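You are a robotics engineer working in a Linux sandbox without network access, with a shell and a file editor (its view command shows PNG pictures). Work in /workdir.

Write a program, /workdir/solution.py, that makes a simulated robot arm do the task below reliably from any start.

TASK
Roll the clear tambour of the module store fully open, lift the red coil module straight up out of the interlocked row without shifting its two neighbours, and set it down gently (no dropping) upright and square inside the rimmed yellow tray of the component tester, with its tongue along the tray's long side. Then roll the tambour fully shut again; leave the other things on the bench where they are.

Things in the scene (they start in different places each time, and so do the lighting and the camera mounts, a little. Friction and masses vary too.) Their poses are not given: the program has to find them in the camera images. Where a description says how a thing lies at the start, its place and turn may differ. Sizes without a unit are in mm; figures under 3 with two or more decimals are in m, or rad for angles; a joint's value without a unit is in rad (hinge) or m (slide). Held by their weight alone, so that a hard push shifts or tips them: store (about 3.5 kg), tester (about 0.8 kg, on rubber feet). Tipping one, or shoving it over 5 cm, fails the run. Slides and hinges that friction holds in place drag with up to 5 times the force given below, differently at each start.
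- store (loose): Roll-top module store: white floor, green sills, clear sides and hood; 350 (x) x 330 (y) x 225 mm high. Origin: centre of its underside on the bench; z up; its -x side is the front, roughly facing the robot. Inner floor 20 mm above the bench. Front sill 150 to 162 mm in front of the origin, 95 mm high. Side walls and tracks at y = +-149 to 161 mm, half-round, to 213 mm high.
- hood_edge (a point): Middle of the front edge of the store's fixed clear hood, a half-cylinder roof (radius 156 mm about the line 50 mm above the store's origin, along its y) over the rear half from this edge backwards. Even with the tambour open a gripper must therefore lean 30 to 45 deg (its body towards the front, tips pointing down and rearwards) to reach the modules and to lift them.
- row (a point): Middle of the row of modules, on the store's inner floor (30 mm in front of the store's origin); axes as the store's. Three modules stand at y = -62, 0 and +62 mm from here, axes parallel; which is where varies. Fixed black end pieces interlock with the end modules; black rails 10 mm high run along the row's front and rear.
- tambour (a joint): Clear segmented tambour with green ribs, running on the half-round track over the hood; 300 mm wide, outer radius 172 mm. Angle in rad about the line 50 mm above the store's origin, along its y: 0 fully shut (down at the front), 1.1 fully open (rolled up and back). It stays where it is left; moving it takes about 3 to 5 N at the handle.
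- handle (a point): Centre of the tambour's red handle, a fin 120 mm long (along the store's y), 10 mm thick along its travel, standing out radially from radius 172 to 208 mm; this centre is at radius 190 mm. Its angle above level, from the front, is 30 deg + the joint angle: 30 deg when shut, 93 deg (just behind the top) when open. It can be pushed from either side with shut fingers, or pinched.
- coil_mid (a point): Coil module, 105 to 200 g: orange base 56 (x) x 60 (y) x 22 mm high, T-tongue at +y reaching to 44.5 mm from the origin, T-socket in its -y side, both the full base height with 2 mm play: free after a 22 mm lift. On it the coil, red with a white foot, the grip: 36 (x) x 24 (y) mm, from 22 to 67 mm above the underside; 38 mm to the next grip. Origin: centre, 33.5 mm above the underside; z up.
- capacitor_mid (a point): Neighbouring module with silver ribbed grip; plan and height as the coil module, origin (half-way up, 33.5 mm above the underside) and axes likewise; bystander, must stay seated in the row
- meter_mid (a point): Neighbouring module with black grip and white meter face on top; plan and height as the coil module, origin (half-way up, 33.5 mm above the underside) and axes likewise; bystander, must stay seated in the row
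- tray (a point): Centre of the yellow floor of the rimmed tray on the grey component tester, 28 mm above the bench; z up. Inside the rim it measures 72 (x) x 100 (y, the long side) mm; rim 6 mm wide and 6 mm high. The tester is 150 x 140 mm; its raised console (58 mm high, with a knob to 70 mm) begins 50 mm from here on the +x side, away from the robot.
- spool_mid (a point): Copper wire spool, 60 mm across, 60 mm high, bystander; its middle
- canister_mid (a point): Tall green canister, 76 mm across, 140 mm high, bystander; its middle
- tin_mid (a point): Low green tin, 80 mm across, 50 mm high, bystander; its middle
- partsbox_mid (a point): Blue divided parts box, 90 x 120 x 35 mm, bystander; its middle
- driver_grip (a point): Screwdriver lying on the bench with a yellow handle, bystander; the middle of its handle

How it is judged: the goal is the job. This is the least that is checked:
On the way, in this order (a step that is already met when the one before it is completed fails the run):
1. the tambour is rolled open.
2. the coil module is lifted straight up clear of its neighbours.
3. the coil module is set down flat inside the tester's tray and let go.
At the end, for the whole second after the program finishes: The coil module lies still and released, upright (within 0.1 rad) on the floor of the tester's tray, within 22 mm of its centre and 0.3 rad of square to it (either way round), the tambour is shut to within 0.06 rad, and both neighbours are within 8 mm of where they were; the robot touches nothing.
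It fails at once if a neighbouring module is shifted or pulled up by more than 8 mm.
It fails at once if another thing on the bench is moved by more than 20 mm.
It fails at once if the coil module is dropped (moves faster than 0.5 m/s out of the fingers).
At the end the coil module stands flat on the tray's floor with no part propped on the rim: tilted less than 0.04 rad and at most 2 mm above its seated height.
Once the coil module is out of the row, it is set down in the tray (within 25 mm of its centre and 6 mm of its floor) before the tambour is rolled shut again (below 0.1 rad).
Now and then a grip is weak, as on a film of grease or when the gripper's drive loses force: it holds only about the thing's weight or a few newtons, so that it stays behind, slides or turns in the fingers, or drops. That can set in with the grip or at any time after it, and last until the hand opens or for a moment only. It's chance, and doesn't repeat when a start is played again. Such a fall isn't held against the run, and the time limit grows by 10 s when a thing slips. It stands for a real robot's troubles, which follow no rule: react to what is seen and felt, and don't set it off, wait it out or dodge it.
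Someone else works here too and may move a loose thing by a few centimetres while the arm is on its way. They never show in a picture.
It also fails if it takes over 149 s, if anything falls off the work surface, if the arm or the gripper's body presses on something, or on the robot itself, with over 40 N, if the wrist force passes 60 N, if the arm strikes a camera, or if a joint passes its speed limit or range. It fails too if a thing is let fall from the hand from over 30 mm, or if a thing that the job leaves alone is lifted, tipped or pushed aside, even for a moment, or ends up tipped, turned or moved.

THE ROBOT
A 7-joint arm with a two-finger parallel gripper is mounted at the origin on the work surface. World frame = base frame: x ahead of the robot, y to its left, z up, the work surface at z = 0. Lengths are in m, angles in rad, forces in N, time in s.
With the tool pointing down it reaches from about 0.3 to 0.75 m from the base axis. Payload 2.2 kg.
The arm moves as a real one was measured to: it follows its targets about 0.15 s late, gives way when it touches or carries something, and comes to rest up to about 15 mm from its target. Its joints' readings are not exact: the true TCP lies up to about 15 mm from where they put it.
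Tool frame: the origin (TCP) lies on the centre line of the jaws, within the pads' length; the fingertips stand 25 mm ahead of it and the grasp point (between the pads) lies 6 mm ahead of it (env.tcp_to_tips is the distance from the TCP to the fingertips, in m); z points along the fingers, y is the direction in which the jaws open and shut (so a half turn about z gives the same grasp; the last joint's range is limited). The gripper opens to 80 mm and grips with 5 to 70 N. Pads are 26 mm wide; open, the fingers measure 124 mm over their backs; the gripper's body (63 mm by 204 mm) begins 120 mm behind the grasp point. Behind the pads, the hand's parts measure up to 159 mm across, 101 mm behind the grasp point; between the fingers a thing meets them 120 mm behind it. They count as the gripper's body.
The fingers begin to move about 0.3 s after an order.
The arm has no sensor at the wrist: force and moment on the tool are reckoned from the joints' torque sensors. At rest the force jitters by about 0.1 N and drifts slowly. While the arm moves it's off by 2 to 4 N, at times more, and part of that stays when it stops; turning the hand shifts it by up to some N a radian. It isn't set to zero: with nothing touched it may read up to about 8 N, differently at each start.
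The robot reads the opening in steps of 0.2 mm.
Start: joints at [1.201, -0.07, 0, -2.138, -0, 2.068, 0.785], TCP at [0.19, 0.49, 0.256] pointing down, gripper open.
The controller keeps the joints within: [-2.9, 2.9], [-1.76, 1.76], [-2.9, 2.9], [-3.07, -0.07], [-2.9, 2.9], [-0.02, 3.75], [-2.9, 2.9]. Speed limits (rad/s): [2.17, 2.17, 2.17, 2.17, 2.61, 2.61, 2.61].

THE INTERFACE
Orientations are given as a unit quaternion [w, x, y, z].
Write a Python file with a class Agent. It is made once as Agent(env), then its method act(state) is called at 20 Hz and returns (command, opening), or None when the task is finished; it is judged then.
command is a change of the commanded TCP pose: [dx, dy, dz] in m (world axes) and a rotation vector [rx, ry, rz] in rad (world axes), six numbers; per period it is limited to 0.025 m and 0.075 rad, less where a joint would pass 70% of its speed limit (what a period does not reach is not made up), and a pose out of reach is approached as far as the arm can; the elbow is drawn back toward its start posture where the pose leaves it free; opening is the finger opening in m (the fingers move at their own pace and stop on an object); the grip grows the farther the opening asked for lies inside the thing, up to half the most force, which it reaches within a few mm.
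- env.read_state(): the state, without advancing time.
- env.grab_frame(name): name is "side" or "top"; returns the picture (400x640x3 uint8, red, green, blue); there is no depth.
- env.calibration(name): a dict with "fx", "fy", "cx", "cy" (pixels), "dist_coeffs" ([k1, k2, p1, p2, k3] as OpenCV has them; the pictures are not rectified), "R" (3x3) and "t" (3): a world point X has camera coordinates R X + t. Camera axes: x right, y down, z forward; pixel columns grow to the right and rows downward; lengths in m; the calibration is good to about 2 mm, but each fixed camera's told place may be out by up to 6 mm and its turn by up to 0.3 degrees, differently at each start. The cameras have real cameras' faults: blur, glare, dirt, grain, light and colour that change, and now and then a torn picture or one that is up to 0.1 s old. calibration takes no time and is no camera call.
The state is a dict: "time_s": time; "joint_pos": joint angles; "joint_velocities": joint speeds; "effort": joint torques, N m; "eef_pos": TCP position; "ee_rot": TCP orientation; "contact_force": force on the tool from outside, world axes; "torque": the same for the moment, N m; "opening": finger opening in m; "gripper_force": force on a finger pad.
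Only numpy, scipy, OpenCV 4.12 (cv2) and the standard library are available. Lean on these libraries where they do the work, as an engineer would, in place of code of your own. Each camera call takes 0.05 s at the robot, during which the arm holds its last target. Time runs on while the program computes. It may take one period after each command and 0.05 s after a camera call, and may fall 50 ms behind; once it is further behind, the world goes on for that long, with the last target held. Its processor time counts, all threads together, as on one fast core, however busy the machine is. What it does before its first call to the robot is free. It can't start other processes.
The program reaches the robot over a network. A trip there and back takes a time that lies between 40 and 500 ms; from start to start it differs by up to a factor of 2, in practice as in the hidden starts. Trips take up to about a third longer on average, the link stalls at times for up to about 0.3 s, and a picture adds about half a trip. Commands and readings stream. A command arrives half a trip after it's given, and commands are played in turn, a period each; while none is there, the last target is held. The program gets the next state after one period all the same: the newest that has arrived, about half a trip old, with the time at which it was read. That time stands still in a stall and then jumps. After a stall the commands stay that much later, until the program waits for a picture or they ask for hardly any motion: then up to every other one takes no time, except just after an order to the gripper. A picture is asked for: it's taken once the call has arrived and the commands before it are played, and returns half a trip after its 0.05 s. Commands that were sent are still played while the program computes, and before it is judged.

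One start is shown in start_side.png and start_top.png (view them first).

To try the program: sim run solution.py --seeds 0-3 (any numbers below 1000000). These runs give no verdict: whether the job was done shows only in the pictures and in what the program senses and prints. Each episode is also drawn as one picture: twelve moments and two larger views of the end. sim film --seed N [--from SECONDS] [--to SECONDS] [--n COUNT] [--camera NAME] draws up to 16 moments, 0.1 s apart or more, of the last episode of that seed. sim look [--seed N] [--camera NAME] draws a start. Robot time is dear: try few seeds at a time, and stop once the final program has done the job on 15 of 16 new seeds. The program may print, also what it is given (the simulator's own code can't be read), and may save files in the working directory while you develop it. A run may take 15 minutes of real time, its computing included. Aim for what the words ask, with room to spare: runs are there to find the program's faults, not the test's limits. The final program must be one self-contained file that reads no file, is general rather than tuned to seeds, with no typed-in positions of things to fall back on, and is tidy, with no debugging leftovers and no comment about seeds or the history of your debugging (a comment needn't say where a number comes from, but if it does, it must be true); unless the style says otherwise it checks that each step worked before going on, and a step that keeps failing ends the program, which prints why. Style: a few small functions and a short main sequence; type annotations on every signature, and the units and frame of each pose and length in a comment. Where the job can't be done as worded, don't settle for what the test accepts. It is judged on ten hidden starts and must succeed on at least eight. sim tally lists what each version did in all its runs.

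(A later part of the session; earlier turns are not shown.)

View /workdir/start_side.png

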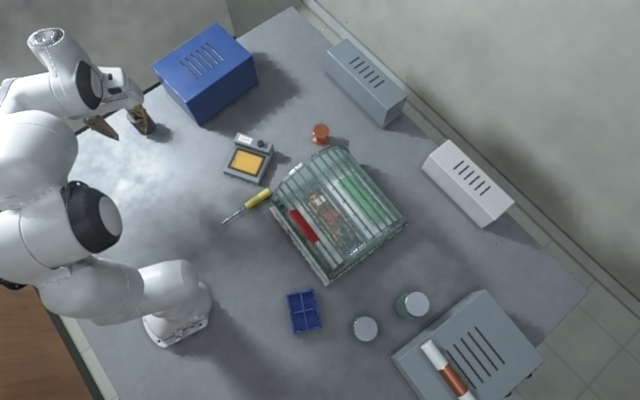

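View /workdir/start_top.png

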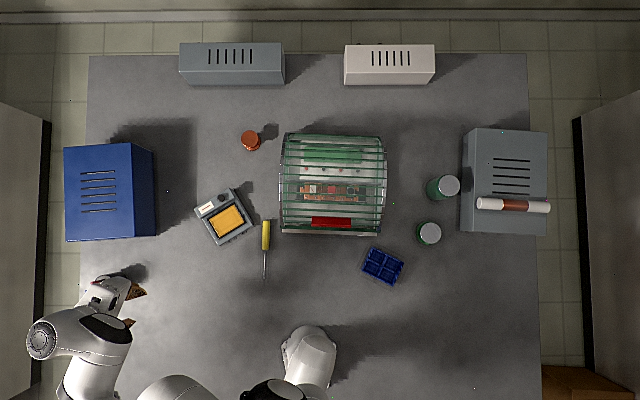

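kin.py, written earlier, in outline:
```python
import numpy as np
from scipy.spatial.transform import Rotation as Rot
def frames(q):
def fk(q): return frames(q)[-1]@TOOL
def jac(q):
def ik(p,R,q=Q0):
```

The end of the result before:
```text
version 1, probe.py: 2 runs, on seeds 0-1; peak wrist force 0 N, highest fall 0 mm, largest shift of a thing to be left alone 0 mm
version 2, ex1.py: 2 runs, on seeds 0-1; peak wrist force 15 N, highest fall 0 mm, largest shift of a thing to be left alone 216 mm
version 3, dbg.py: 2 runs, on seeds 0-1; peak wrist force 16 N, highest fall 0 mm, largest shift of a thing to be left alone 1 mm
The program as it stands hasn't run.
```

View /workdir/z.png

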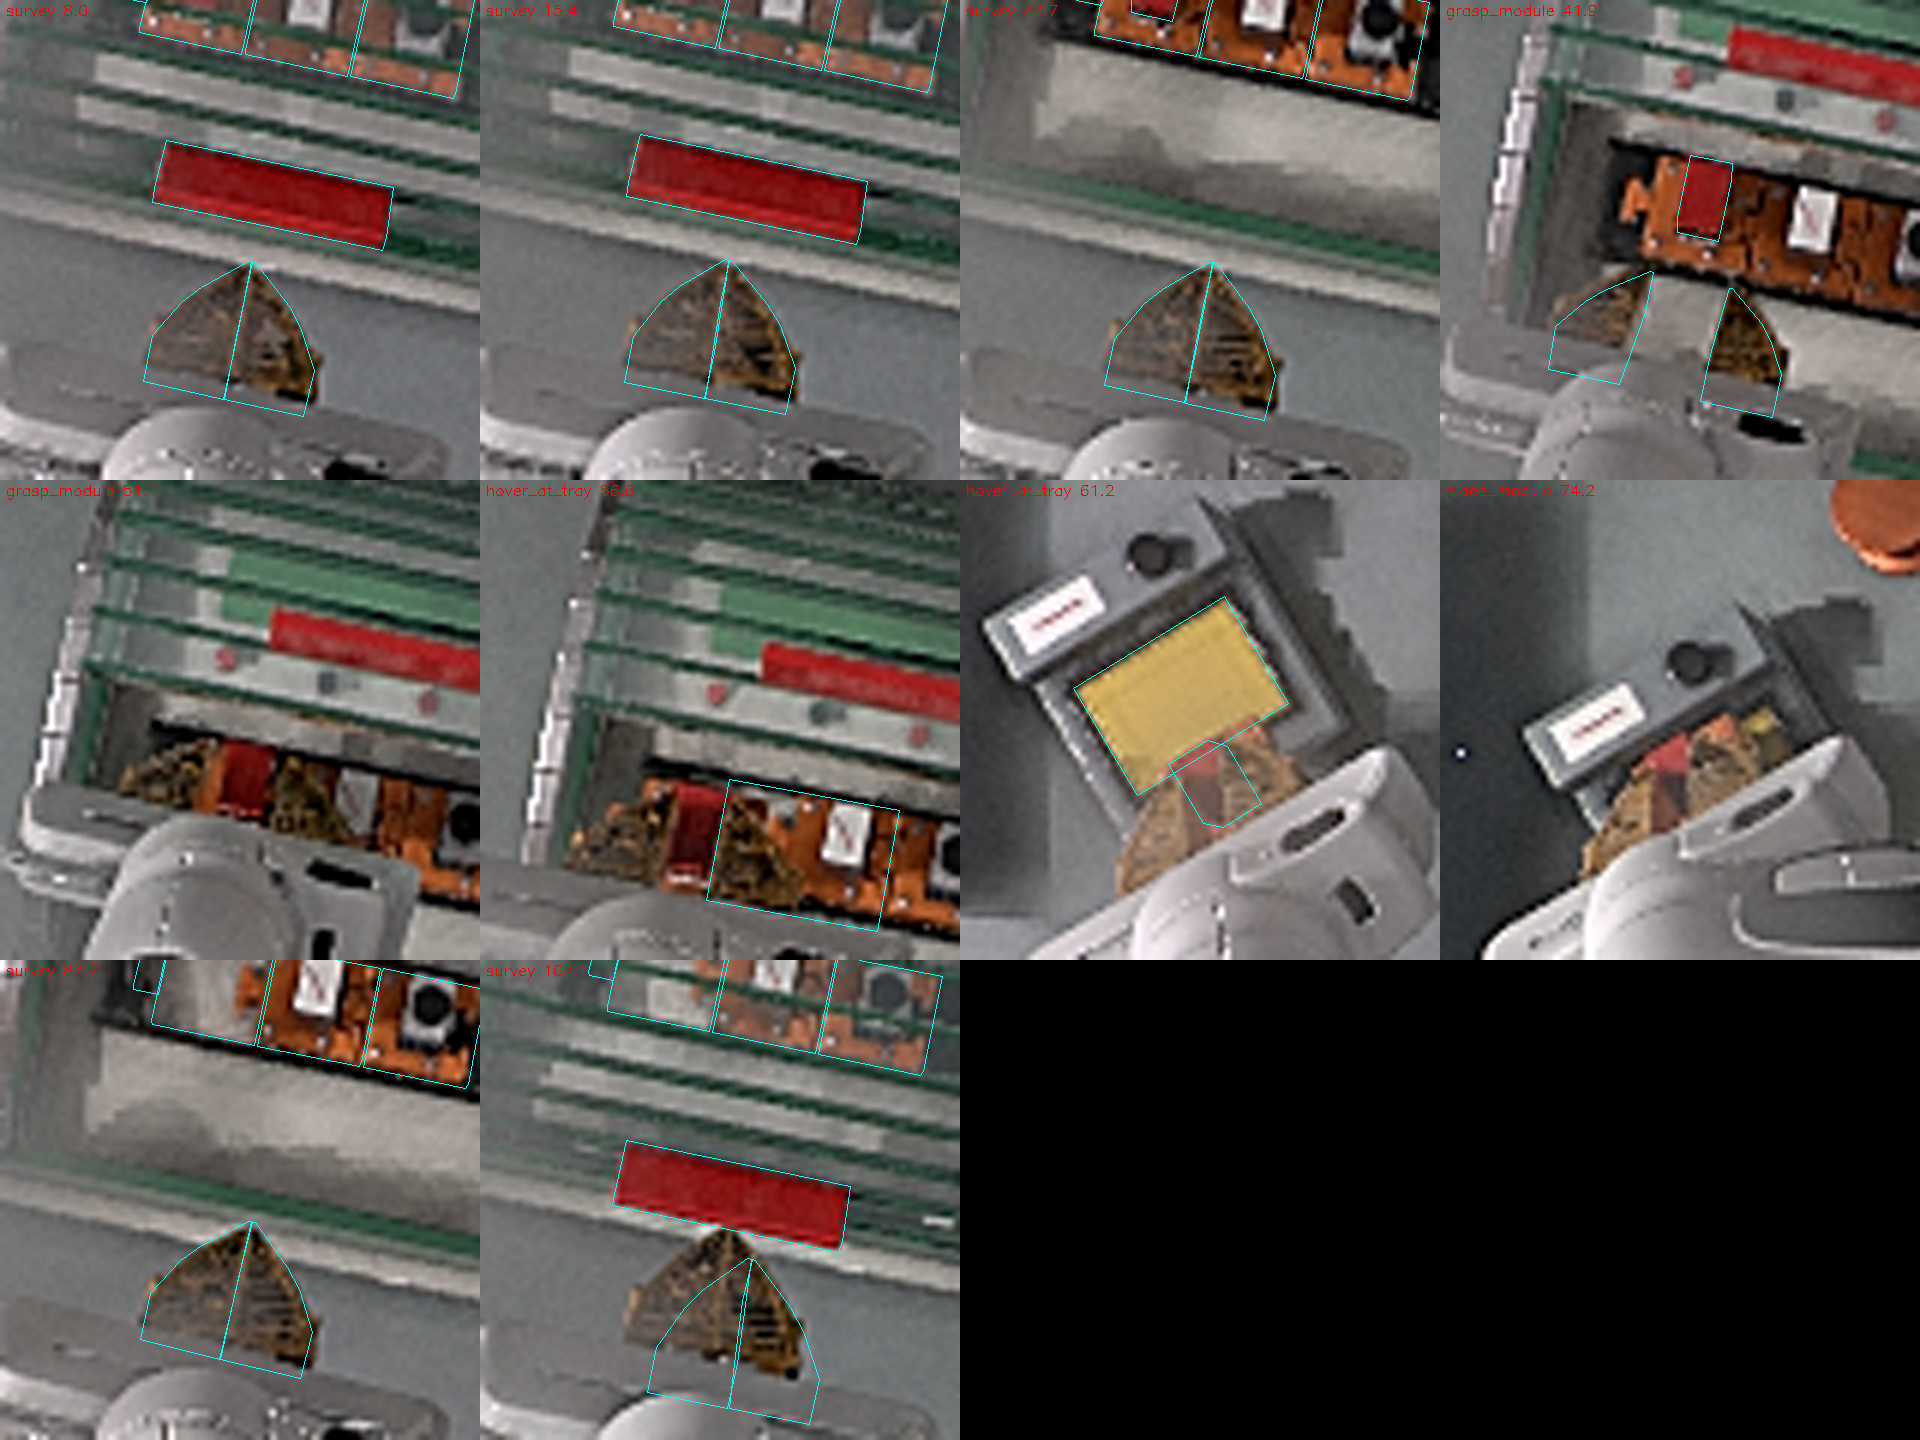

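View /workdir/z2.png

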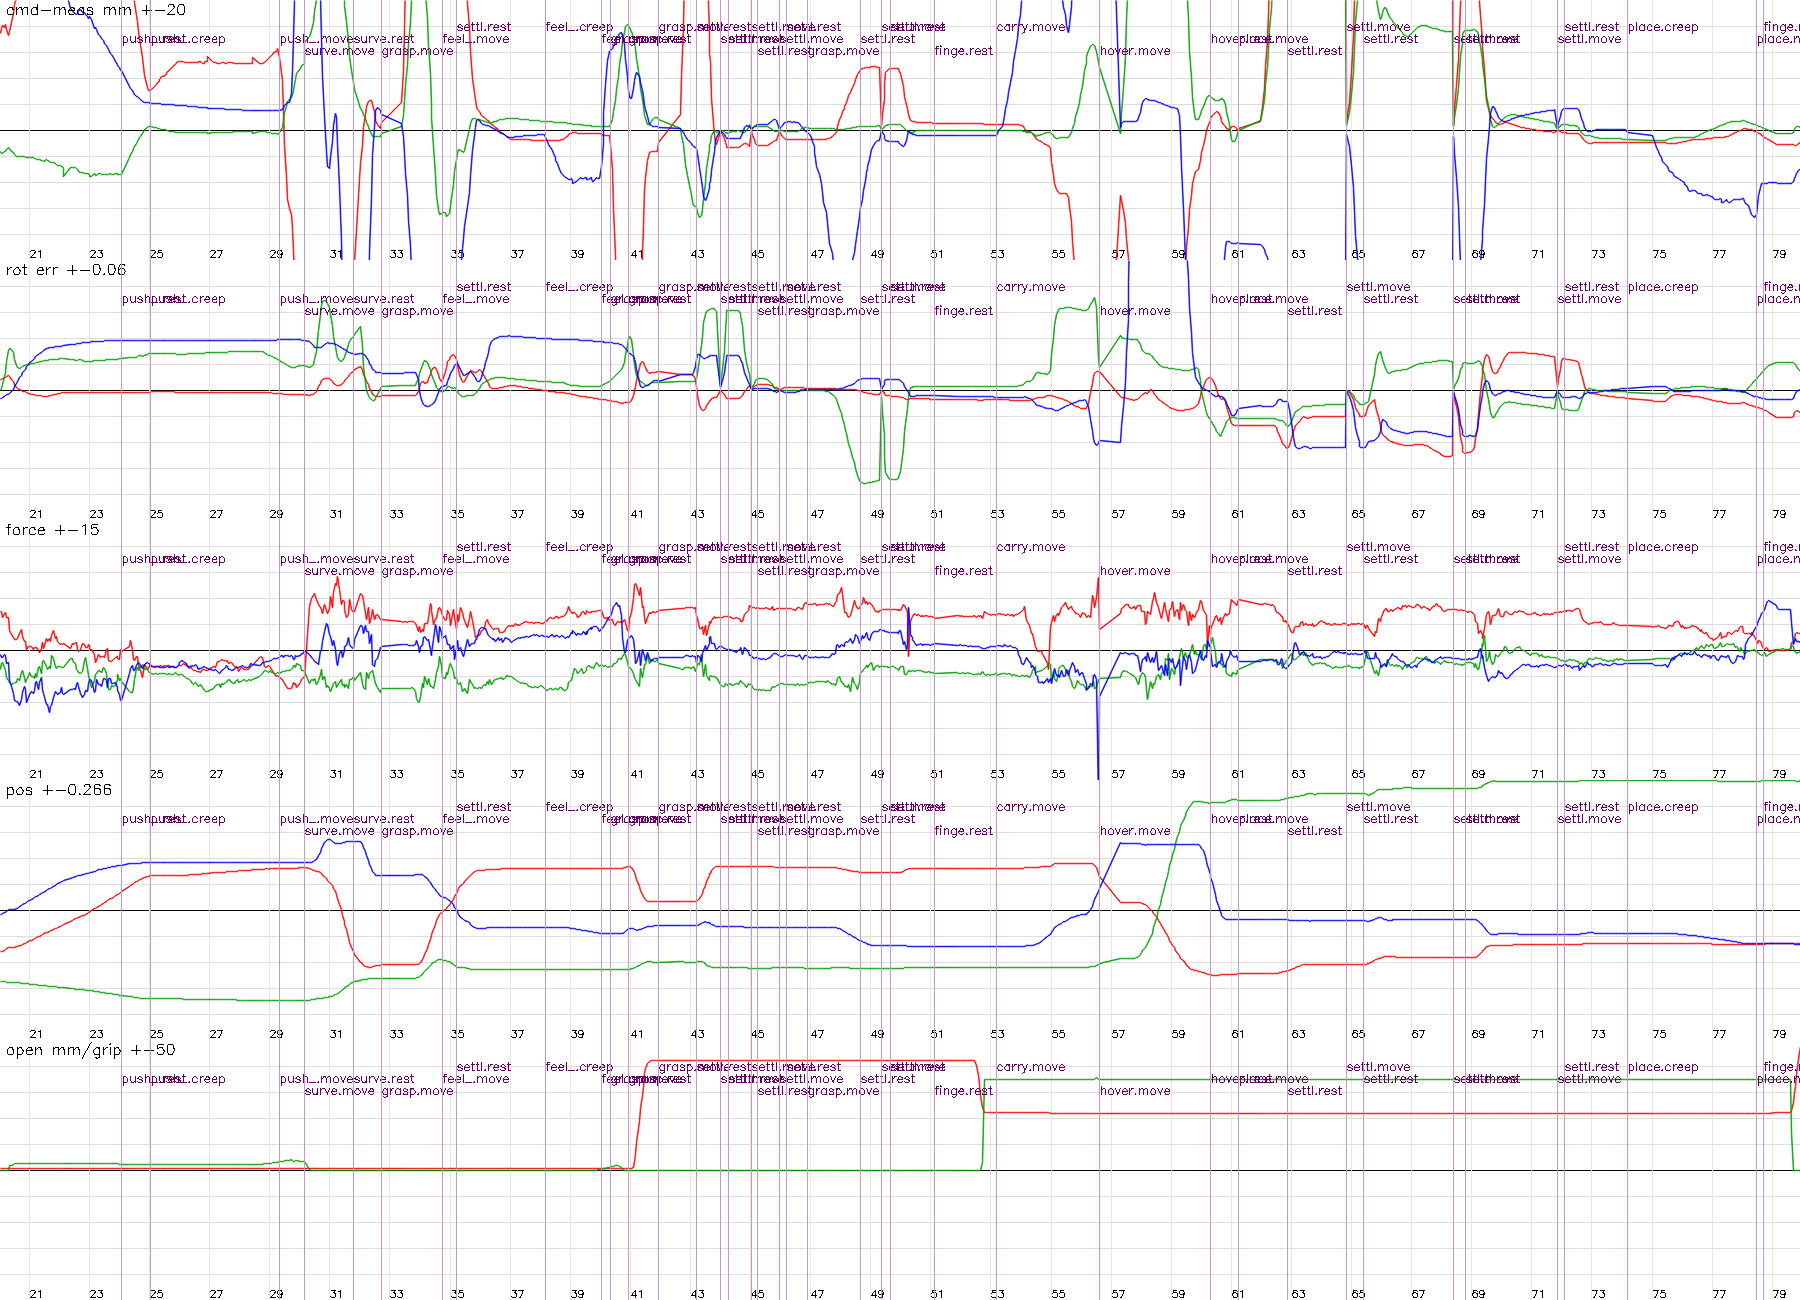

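```bash
cd /workdir; cat > t4.py <<'E'
import pickle,sys
from kin import *
np.set_printoptions(precision=3,suppress=True,linewidth=200)
d=pickle.load(open(sys.argv[1],'rb'))
for l in d['log'][::int(sys.argv[4])]:
    s=l[1]
    if float(sys.argv[2])<s['time_s']<float(sys.argv[3]):
        e=np.r_[l[2]-s['eef_pos'],(Rot.from_quat(l[3])*Rot.from_quat(s['ee_rot'],scalar_first=True).inv()).as_rotvec()]
        print('%.2f %-11s'%(s['time_s'],l[0]),s['joint_pos'],s['eef_pos'],np.linalg.pinv(jac(s['joint_pos']))@e,s['contact_force'].round(0),round(s['gripper_force'],1),round(s['opening'],4))
E
python3 t4.py data/r213821231.pkl 43 57.5 5;python3 t4.py data/r213821231.pkl 57.5 84 12; python3 plot.py data/r213822328.pkl 35 90
```

View /workdir/z.png

```text
43.11 grasp.move  [ 0.396  0.185 -0.523 -2.47  -0.344  3.194  1.263] [ 0.612 -0.056  0.136] [-0.544  0.124  0.576  0.215  0.26  -0.07  -0.248] [ 5. -2. -1.] 0.0 0.042
43.37 settl.rest  [ 0.32   0.197 -0.437 -2.44  -0.291  3.194  1.229] [ 0.625 -0.055  0.141] [-0.401  0.123  0.416  0.196  0.169 -0.076 -0.184] [ 2. -0. -1.] 0.0 0.042
43.62 settl.rest  [ 0.163  0.282 -0.281 -2.309 -0.223  3.172  1.161] [ 0.666 -0.065  0.142] [-0.106  0.045  0.111  0.077  0.033 -0.063 -0.059] [ 3. -4.  1.] 0.0 0.042
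43.84 settl.rest  [ 0.124  0.336 -0.242 -2.247 -0.206  3.164  1.146] [ 0.684 -0.068  0.135] [-0.052 -0.008  0.055  0.016  0.007 -0.056 -0.037] [ 4. -3.  0.] 0.0 0.042
44.12 settl.move  [ 0.124  0.338 -0.24  -2.245 -0.201  3.164  1.142] [ 0.684 -0.068  0.134] [-0.024 -0.005  0.026  0.007  0.003 -0.028 -0.018] [ 4. -4.  0.] 0.0 0.042
44.31 settl.rest  [ 0.124  0.338 -0.24  -2.245 -0.199  3.164  1.14 ] [ 0.684 -0.068  0.134] [-0.048 -0.01   0.051  0.014  0.005 -0.055 -0.036] [ 4. -4.  0.] 0.0 0.042
44.62 settl.rest  [ 0.124  0.338 -0.24  -2.245 -0.195  3.164  1.136] [ 0.684 -0.068  0.134] [-0.046 -0.01   0.049  0.014  0.005 -0.055 -0.034] [ 4. -4. -0.] 0.0 0.042
44.87 settl.rest  [ 0.105  0.338 -0.218 -2.232 -0.182  3.129  1.108] [ 0.684 -0.068  0.132] [-0.019 -0.008  0.02   0.001  0.004 -0.02  -0.015] [ 4. -4.  0.] 0.0 0.042
45.12 settl.move  [ 0.094  0.338 -0.208 -2.226 -0.18   3.116  1.098] [ 0.684 -0.069  0.132] [-0.004 -0.005  0.005 -0.004  0.002 -0.005 -0.003] [ 5. -5. -1.] 0.0 0.042
45.35 settl.rest  [ 0.094  0.338 -0.207 -2.226 -0.179  3.116  1.097] [ 0.684 -0.069  0.132] [-0.007 -0.008  0.008 -0.005  0.003 -0.007 -0.005] [ 5. -5. -1.] 0.0 0.042
45.56 settl.rest  [ 0.094  0.338 -0.207 -2.226 -0.179  3.116  1.096] [ 0.684 -0.069  0.132] [-0.007 -0.008  0.008 -0.005  0.003 -0.007 -0.005] [ 5. -5. -1.] 0.0 0.042
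45.83 settl.rest  [ 0.091  0.337 -0.202 -2.226 -0.174  3.111  1.091] [ 0.683 -0.068  0.131] [-0.002 -0.007  0.001 -0.005  0.001 -0.002 -0.001] [ 5. -4. -0.] 0.0 0.042
46.12 settl.move  [ 0.09   0.336 -0.201 -2.226 -0.174  3.109  1.09 ] [ 0.683 -0.068  0.132] [-0.001 -0.005  0.    -0.005  0.    -0.    -0.   ] [ 5. -4. -1.] 0.0 0.042
46.37 settl.rest  [ 0.09   0.336 -0.201 -2.226 -0.174  3.109  1.09 ] [ 0.683 -0.068  0.132] [-0.001 -0.006  0.    -0.005  0.    -0.    -0.   ] [ 5. -4. -1.] 0.0 0.042
46.62 settl.rest  [ 0.09   0.336 -0.201 -2.226 -0.173  3.109  1.089] [ 0.683 -0.068  0.132] [-0.    -0.006  0.    -0.005  0.    -0.    -0.   ] [ 5. -4. -1.] 0.0 0.042
46.86 settl.rest  [ 0.089  0.333 -0.2   -2.226 -0.173  3.106  1.089] [ 0.683 -0.069  0.133] [ 0.    -0.003 -0.    -0.005 -0.     0.003  0.   ] [ 5. -4. -1.] 0.0 0.042
47.12 grasp.move  [ 0.089  0.333 -0.2   -2.226 -0.173  3.106  1.089] [ 0.683 -0.069  0.133] [ 0.001  0.002 -0.001 -0.005 -0.     0.008  0.001] [ 5. -4. -1.] 0.0 0.042
47.36 grasp.move  [ 0.089  0.333 -0.2   -2.226 -0.173  3.106  1.089] [ 0.683 -0.069  0.133] [ 0.001  0.015 -0.002 -0.005 -0.     0.021  0.003] [ 5. -4. -1.] 0.0 0.042
47.58 grasp.move  [ 0.089  0.333 -0.2   -2.226 -0.173  3.105  1.089] [ 0.683 -0.069  0.133] [ 0.002  0.032 -0.004 -0.005 -0.001  0.038  0.006] [ 5. -4. -1.] 0.0 0.042
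47.86 grasp.move  [ 0.089  0.333 -0.2   -2.227 -0.173  3.103  1.089] [ 0.682 -0.068  0.132] [ 0.003  0.051 -0.006 -0.003 -0.001  0.058  0.009] [ 6. -4.  1.] 0.0 0.042
48.12 grasp.move  [ 0.089  0.34  -0.2   -2.232 -0.172  3.103  1.089] [ 0.678 -0.068  0.125] [ 0.004  0.062 -0.007  0.002 -0.001  0.075  0.011] [ 5. -4.  0.] 0.0 0.042
48.33 grasp.move  [ 0.089  0.352 -0.199 -2.232 -0.171  3.103  1.089] [ 0.676 -0.069  0.117] [ 0.005  0.064 -0.008  0.004 -0.001  0.087  0.012] [ 4. -5.  1.] 0.0 0.042
48.62 grasp.move  [ 0.089  0.368 -0.199 -2.232 -0.167  3.105  1.089] [ 0.673 -0.069  0.107] [ 0.006  0.053 -0.009  0.005 -0.002  0.09   0.01 ] [ 5. -4.  1.] 0.0 0.042
48.87 settl.rest  [ 0.089  0.383 -0.199 -2.232 -0.163  3.118  1.088] [ 0.672 -0.069  0.1  ] [ 0.007  0.039 -0.009  0.006 -0.003  0.076  0.008] [ 6. -2.  2.] 0.0 0.042
49.10 settl.rest  [ 0.089  0.392 -0.199 -2.232 -0.158  3.128  1.086] [ 0.672 -0.069  0.095] [ 0.008  0.029 -0.01   0.006 -0.003  0.066  0.007] [ 5. -2.  2.] 0.0 0.042
49.35 settl.move  [ 0.089  0.394 -0.198 -2.232 -0.154  3.131  1.082] [ 0.672 -0.069  0.095] [ 0.001  0.002 -0.001  0.    -0.     0.005  0.001] [ 5. -2.  2.] 0.0 0.042
49.62 settl.move  [ 0.089  0.394 -0.198 -2.232 -0.149  3.131  1.077] [ 0.672 -0.069  0.095] [ 0.01   0.028 -0.011  0.006 -0.003  0.063  0.008] [ 5. -2.  2.] 0.0 0.042
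49.88 settl.rest  [ 0.089  0.394 -0.198 -2.232 -0.145  3.131  1.074] [ 0.672 -0.069  0.095] [ 0.011  0.028 -0.012  0.006 -0.003  0.063  0.008] [ 5. -2.  2.] 0.0 0.042
50.12 settl.rest  [ 0.089  0.404 -0.198 -2.232 -0.141  3.163  1.071] [ 0.676 -0.069  0.095] [ 0.013  0.019 -0.013  0.006 -0.002  0.032  0.007] [ 5. -3.  1.] 0.0 0.042
50.38 settl.rest  [ 0.089  0.418 -0.197 -2.231 -0.135  3.198  1.066] [ 0.68  -0.068  0.094] [ 0.015  0.005 -0.014  0.006  0.    -0.003  0.006] [ 4. -2.  1.] 0.0 0.042
50.62 settl.rest  [ 0.089  0.418 -0.197 -2.231 -0.128  3.198  1.06 ] [ 0.68  -0.068  0.094] [ 0.016  0.005 -0.015  0.006 -0.    -0.003  0.006] [ 4. -2.  1.] 0.0 0.042
50.87 settl.rest  [ 0.09   0.418 -0.197 -2.231 -0.122  3.198  1.055] [ 0.681 -0.068  0.094] [ 0.016  0.005 -0.015  0.005 -0.    -0.003  0.006] [ 4. -3.  1.] 0.0 0.042
51.12 finge.rest  [ 0.091  0.418 -0.197 -2.231 -0.116  3.198  1.05 ] [ 0.681 -0.068  0.094] [ 0.017  0.005 -0.016  0.005 -0.    -0.003  0.006] [ 4. -3.  1.] 0.0 0.042
52.06 finge.rest  [ 0.093  0.419 -0.197 -2.231 -0.104  3.198  1.039] [ 0.681 -0.068  0.094] [ 0.018  0.005 -0.017  0.005 -0.    -0.003  0.007] [ 4. -3.  1.] 0.0 0.042
52.33 finge.rest  [ 0.093  0.419 -0.197 -2.231 -0.104  3.198  1.039] [ 0.681 -0.068  0.094] [ 0.018  0.005 -0.017  0.005 -0.    -0.003  0.007] [ 4. -3.  0.] 0.0 0.042
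52.58 finge.rest  [ 0.094  0.419 -0.197 -2.231 -0.1    3.198  1.036] [ 0.681 -0.068  0.094] [ 0.018  0.005 -0.017  0.005 -0.    -0.003  0.007] [ 4. -3.  0.] 0.0 0.0365
52.83 finge.rest  [ 0.094  0.419 -0.197 -2.231 -0.096  3.198  1.032] [ 0.681 -0.068  0.094] [ 0.019  0.005 -0.018  0.005 -0.    -0.003  0.007] [ 4. -3.  0.] 34.9 0.0221
53.07 finge.rest  [ 0.095  0.419 -0.197 -2.231 -0.093  3.198  1.029] [ 0.681 -0.068  0.094] [ 0.019  0.005 -0.018  0.005 -0.    -0.003  0.007] [ 4. -3.  0.] 34.9 0.0221
53.27 carry.move  [ 0.095  0.419 -0.197 -2.231 -0.09   3.198  1.027] [ 0.681 -0.068  0.094] [ 0.02   0.003 -0.019  0.004 -0.    -0.004  0.007] [ 4. -3.  0.] 34.9 0.0221
53.55 carry.move  [ 0.096  0.419 -0.197 -2.231 -0.086  3.198  1.023] [ 0.681 -0.068  0.094] [ 0.022 -0.008 -0.02   0.003 -0.001 -0.014  0.007] [ 4. -3.  0.] 34.9 0.0221
53.82 carry.move  [ 0.096  0.419 -0.197 -2.231 -0.083  3.198  1.02 ] [ 0.681 -0.068  0.094] [ 0.024 -0.026 -0.023  0.    -0.002 -0.029  0.006] [ 4. -3.  0.] 34.9 0.0221
54.08 carry.move  [ 0.097  0.419 -0.197 -2.231 -0.08   3.198  1.018] [ 0.681 -0.068  0.094] [ 0.028 -0.049 -0.027 -0.004 -0.004 -0.049  0.004] [ 5. -3. -2.] 34.9 0.0221
54.31 carry.move  [ 0.097  0.419 -0.197 -2.229 -0.078  3.198  1.016] [ 0.682 -0.068  0.095] [ 0.032 -0.075 -0.032 -0.009 -0.006 -0.072  0.003] [ 2. -3. -1.] 34.9 0.0221
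54.54 carry.move  [ 0.098  0.413 -0.197 -2.229 -0.078  3.196  1.013] [ 0.683 -0.067  0.099] [ 0.036 -0.094 -0.036 -0.012 -0.006 -0.092  0.004] [-0. -3. -3.] 35.0 0.0221
54.77 carry.move  [ 0.099  0.394 -0.198 -2.229 -0.078  3.177  1.009] [ 0.684 -0.068  0.107] [ 0.04  -0.098 -0.04  -0.011 -0.009 -0.096  0.008] [-1. -2. -4.] 35.0 0.0221
55.08 carry.move  [ 0.105  0.36  -0.204 -2.225 -0.078  3.156  1.006] [ 0.688 -0.067  0.127] [ 0.039 -0.08  -0.04  -0.011 -0.012 -0.094  0.012] [ 4. -2. -3.] 34.9 0.0219
55.28 carry.move  [ 0.109  0.341 -0.208 -2.225 -0.078  3.15   1.006] [ 0.691 -0.067  0.139] [ 0.04  -0.072 -0.041 -0.01  -0.015 -0.101  0.012] [ 4. -2. -3.] 34.9 0.0219
55.58 carry.move  [ 0.112  0.32  -0.211 -2.225 -0.078  3.13   1.006] [ 0.691 -0.067  0.149] [ 0.039 -0.056 -0.04  -0.01  -0.019 -0.086  0.015] [ 5. -2. -3.] 34.9 0.0219
55.82 carry.move  [ 0.113  0.304 -0.211 -2.225 -0.078  3.114  1.006] [ 0.691 -0.067  0.156] [ 0.08  -0.133 -0.081 -0.062 -0.046 -0.11   0.036] [ 4. -4. -3.] 34.9 0.0219
56.08 carry.move  [ 0.113  0.297 -0.211 -2.225 -0.078  3.105  1.006] [ 0.691 -0.067  0.159] [ 0.152 -0.287 -0.152 -0.153 -0.095 -0.174  0.073] [ 4. -4. -3.] 34.9 0.0219
56.33 carry.move  [ 0.121  0.276 -0.22  -2.226 -0.091  3.089  1.006] [ 0.691 -0.066  0.169] [ 0.207 -0.42  -0.206 -0.229 -0.149 -0.234  0.122] [ 4. -4. -4.] 34.9 0.0219
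56.58 carry.move  [ 0.156  0.153 -0.254 -2.269 -0.161  2.987  1.043] [ 0.67  -0.062  0.205] [ 0.105 -0.367 -0.104 -0.17  -0.201 -0.214  0.167] [  8.  -3. -17.] 35.0 0.0219
57.47 hover.move  [ 0.15  -0.185 -0.226 -2.381 -0.252  2.771  1.097] [ 0.611 -0.048  0.305] [-0.001 -0.04   0.023 -0.023 -0.026 -0.044  0.032] [ 5. -2. -0.] 35.0 0.0219
57.87 hover.move  [ 0.146 -0.185 -0.219 -2.382 -0.252  2.771  1.097] [ 0.611 -0.047  0.305] [ 0.067 -0.142  0.05  -0.134  0.008 -0.027 -0.054] [ 5. -4. -1.] 35.0 0.0219
58.42 hover.move  [ 0.164 -0.247 -0.139 -2.453 -0.234  2.771  1.071] [0.589 0.013 0.302] [ 0.214 -0.242  0.047 -0.23   0.126 -0.011 -0.225] [ 6. -4. -1.] 35.0 0.0219
59.06 hover.move  [ 0.369 -0.379 -0.066 -2.58  -0.102  2.771  0.9  ] [0.522 0.165 0.303] [ 0.189 -0.073  0.023 -0.05   0.086 -0.032 -0.128] [ 6. -2. -1.] 35.0 0.0219
59.67 hover.move  [ 0.546 -0.392 -0.038 -2.592 -0.01   2.771  0.778] [0.474 0.266 0.303] [ 0.019  0.077  0.001 -0.094  0.007  0.159 -0.012] [ 3.  0. -1.] 35.0 0.0219
60.27 hover.move  [ 0.561 -0.316 -0.038 -2.665  0.02   2.894  0.739] [0.463 0.269 0.248] [ 0.022  0.244 -0.009 -0.129  0.022  0.387 -0.011] [3. 0. 1.] 35.0 0.0219
60.85 hover.rest  [ 1.029 -0.057 -0.443 -2.716  0.326  3.219  0.481] [0.464 0.272 0.148] [ 0.345  0.062 -0.28   0.012  0.236  0.068 -0.175] [ 4. -3. -1.] 35.0 0.0219
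62.14 place.move  [ 1.211 -0.056 -0.614 -2.71   0.372  3.227  0.443] [0.465 0.274 0.148] [ 0.723  0.092 -0.635  0.06   0.355  0.052 -0.272] [ 5. -1. -1.] 35.0 0.0219
62.74 place.move  [ 1.458 -0.054 -0.864 -2.696  0.372  3.227  0.441] [0.469 0.277 0.149] [ 3.019  0.218 -2.804  0.273  0.96   0.016 -0.756] [ 3. -2. -2.] 35.0 0.0219
63.34 settl.rest  [ 2.314 -0.048 -1.755 -2.657  0.211  3.227  0.543] [0.482 0.284 0.146] [ 3.722 -0.044 -3.955  0.109 -1.251  0.059  1.056] [ 3. -0. -0.] 35.0 0.0219
63.96 settl.rest  [ 2.48  -0.048 -1.934 -2.65   0.117  3.227  0.626] [0.484 0.288 0.146] [ 3.461 -0.071 -3.69   0.124 -1.189  0.048  1.001] [ 3. -1. -1.] 35.0 0.0219
64.55 settl.rest  [ 2.48  -0.048 -1.938 -2.65   0.089  3.227  0.65 ] [0.483 0.289 0.146] [ 3.53  -0.068 -3.737  0.133 -1.075  0.044  0.909] [ 3. -2. -0.] 35.0 0.0219
65.13 settl.move  [ 2.48  -0.048 -1.94  -2.65   0.076  3.227  0.661] [0.483 0.289 0.146] [ 2.306 -0.043 -2.433  0.088 -0.662  0.028  0.561] [ 3. -2. -0.] 35.0 0.0219
65.76 settl.rest  [ 2.773 -0.049 -2.281 -2.629 -0.147  3.227  0.842] [0.492 0.29  0.149] [ 2.735 -0.118 -2.901  0.16  -0.92   0.022  0.795] [ 2. -3. -1.] 35.0 0.0219
66.36 settl.rest  [ 2.862 -0.096 -2.448 -2.57  -0.584  3.227  1.211] [0.499 0.298 0.148] [ 1.197 -0.096 -1.238  0.155 -0.388 -0.007  0.373] [ 5. -2. -0.] 35.0 0.0219
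66.89 settl.rest  [ 2.861 -0.096 -2.448 -2.566 -0.621  3.227  1.246] [0.498 0.3   0.149] [ 1.164 -0.102 -1.213  0.162 -0.418 -0.013  0.395] [ 5. -2. -2.] 35.0 0.0219
67.56 settl.rest  [ 2.84  -0.1   -2.442 -2.559 -0.691  3.227  1.302] [0.499 0.299 0.149] [ 1.097 -0.107 -1.14   0.173 -0.442 -0.024  0.42 ] [ 5. -1. -1.] 35.0 0.0219
68.15 settl.rest  [ 2.795 -0.108 -2.409 -2.549 -0.769  3.225  1.366] [0.498 0.299 0.149] [ 1.021 -0.106 -1.058  0.18  -0.444 -0.035  0.424] [ 5. -1. -1.] 35.0 0.0219
68.71 settl.move  [ 2.735 -0.119 -2.36  -2.535 -0.862  3.213  1.443] [0.498 0.299 0.149] [ 0.833 -0.114 -0.865  0.188 -0.48  -0.051  0.452] [ 5. -2. -1.] 35.0 0.0219
69.36 settl.rest  [ 2.757 -0.202 -2.381 -2.427 -1.178  3.111  1.726] [0.51  0.304 0.138] [ 0.109 -0.104 -0.105  0.093 -0.167 -0.037  0.14 ] [ 2.  1. -1.] 35.0 0.0219
69.95 settl.rest  [ 2.628 -0.376 -2.228 -2.329 -1.381  2.978  1.85 ] [0.524 0.313 0.119] [ 0.008  0.002 -0.011  0.004 -0.031  0.014  0.034] [ 4. -0. -3.] 35.0 0.0219
70.55 settl.rest  [ 2.486 -0.468 -2.068 -2.321 -1.475  2.875  1.882] [0.524 0.312 0.119] [ 0.001  0.001 -0.006  0.002 -0.026  0.018  0.03 ] [ 4.  0. -2.] 35.0 0.0219
71.16 settl.rest  [ 2.411 -0.553 -1.978 -2.315 -1.533  2.796  1.889] [0.524 0.313 0.118] [-0.004  0.004 -0.    -0.002 -0.024  0.018  0.029] [ 4. -0. -2.] 35.0 0.0219
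71.71 settl.rest  [ 2.375 -0.609 -1.932 -2.313 -1.566  2.746  1.889] [0.525 0.314 0.118] [-0.008  0.006  0.003 -0.004 -0.023  0.017  0.029] [ 4. -1. -2.] 35.0 0.0219
72.36 settl.rest  [ 2.35  -0.654 -1.9   -2.311 -1.591  2.706  1.889] [0.525 0.314 0.118] [-0.01   0.007  0.005 -0.006 -0.022  0.015  0.027] [ 4. -1. -2.] 35.0 0.0219
72.94 settl.rest  [ 2.33  -0.681 -1.877 -2.311 -1.627  2.694  1.91 ] [0.526 0.316 0.121] [-0.005  0.005  0.004 -0.006 -0.001  0.001  0.005] [ 3. -1. -2.] 35.0 0.0219
73.55 settl.rest  [ 2.32  -0.703 -1.864 -2.311 -1.638  2.674  1.91 ] [0.526 0.316 0.121] [-0.006  0.006  0.004 -0.007 -0.     0.     0.003] [ 3. -1. -2.] 35.0 0.0219
74.13 settl.rest  [ 2.315 -0.717 -1.856 -2.311 -1.645  2.662  1.91 ] [0.526 0.316 0.121] [-0.006  0.006  0.005 -0.007 -0.     0.     0.001] [ 3. -1. -2.] 35.0 0.0219
75.52 place.creep [ 2.31  -0.73  -1.849 -2.311 -1.652  2.651  1.91 ] [0.526 0.316 0.121] [ 0.007 -0.002 -0.012 -0.004 -0.022  0.001  0.016] [ 3. -1. -2.] 35.0 0.0219
76.09 place.creep [ 2.31  -0.748 -1.849 -2.311 -1.674  2.638  1.917] [0.526 0.316 0.118] [ 0.013 -0.008 -0.02  -0.001 -0.03   0.     0.022] [ 3. -0. -0.] 35.0 0.0219
76.69 place.creep [ 2.31  -0.769 -1.851 -2.311 -1.7    2.626  1.928] [0.526 0.315 0.113] [ 0.019 -0.011 -0.025  0.002 -0.033 -0.002  0.023] [ 2.  0. -1.] 35.0 0.0219
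77.31 place.creep [ 2.31  -0.79  -1.856 -2.311 -1.726  2.617  1.938] [0.526 0.314 0.108] [ 0.025 -0.013 -0.027  0.006 -0.034 -0.005  0.025] [ 2.  1. -1.] 35.0 0.0219
77.90 place.creep [ 2.313 -0.811 -1.863 -2.311 -1.752  2.608  1.948] [0.525 0.313 0.102] [ 0.028 -0.014 -0.027  0.009 -0.035 -0.007  0.025] [ 3. -0. -1.] 35.0 0.0219
78.52 place.move  [ 2.314 -0.825 -1.866 -2.31  -1.778  2.602  1.961] [0.525 0.314 0.099] [ 0.028 -0.015 -0.027  0.01  -0.023 -0.011  0.017] [ 1. -0.  3.] 35.0 0.0219
78.88 finge.rest  [ 2.315 -0.833 -1.866 -2.308 -1.793  2.599  1.967] [0.526 0.315 0.099] [ 0.018 -0.008 -0.016  0.005  0.002 -0.012  0.002] [-0. -0.  6.] 35.0 0.0219
79.70 finge.rest  [ 2.315 -0.838 -1.866 -2.306 -1.799  2.596  1.969] [0.527 0.315 0.099] [ 0.017 -0.005 -0.014  0.003  0.006 -0.013 -0.001] [1. 0. 1.] 0.0 0.0261
80.30 place.move  [ 2.315 -0.849 -1.866 -2.306 -1.799  2.587  1.969] [0.526 0.315 0.096] [-0.006  0.014  0.017 -0.004  0.04  -0.01  -0.026] [ 2. -0.  1.] 0.0 0.0599
80.89 place.move  [ 2.315 -0.849 -1.858 -2.303 -1.796  2.586  1.969] [0.528 0.317 0.101] [-0.078  0.074  0.108 -0.033  0.175 -0.009 -0.111] [ 2. -1. -1.] 0.0 0.0599
81.48 place.move  [ 2.249 -0.817 -1.755 -2.305 -1.665  2.583  1.902] [0.533 0.324 0.145] [-0.341  0.169  0.351 -0.214  0.305 -0.034 -0.183] [3. 2. 0.] 0.0 0.0599
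82.12 surve.move  [ 1.912 -0.744 -1.373 -2.443 -1.381  2.544  1.742] [0.496 0.308 0.236] [-0.349 -0.132  0.432 -0.148  0.23  -0.24  -0.201] [ 3. -0. -1.] 0.0 0.0599
82.70 surve.move  [ 1.577 -0.786 -0.966 -2.535 -1.089  2.415  1.567] [0.454 0.279 0.312] [-0.225 -0.14   0.094 -0.108 -0.029 -0.122  0.027] [3. 0. 2.] 0.0 0.0599
83.32 surve.move  [ 1.271 -0.778 -0.83  -2.61  -0.992  2.415  1.526] [0.464 0.193 0.308] [-0.335 -0.211  0.054 -0.124 -0.095 -0.134  0.075] [ 4. -0.  1.] 0.0 0.0159
83.87 surve.move  [ 0.882 -0.802 -0.744 -2.667 -0.942  2.426  1.499] [0.481 0.051 0.309] [-0.197 -0.056 -0.059 -0.003 -0.068 -0.048  0.032] [ 3. -0. -0.] 0.0 0.0005
```

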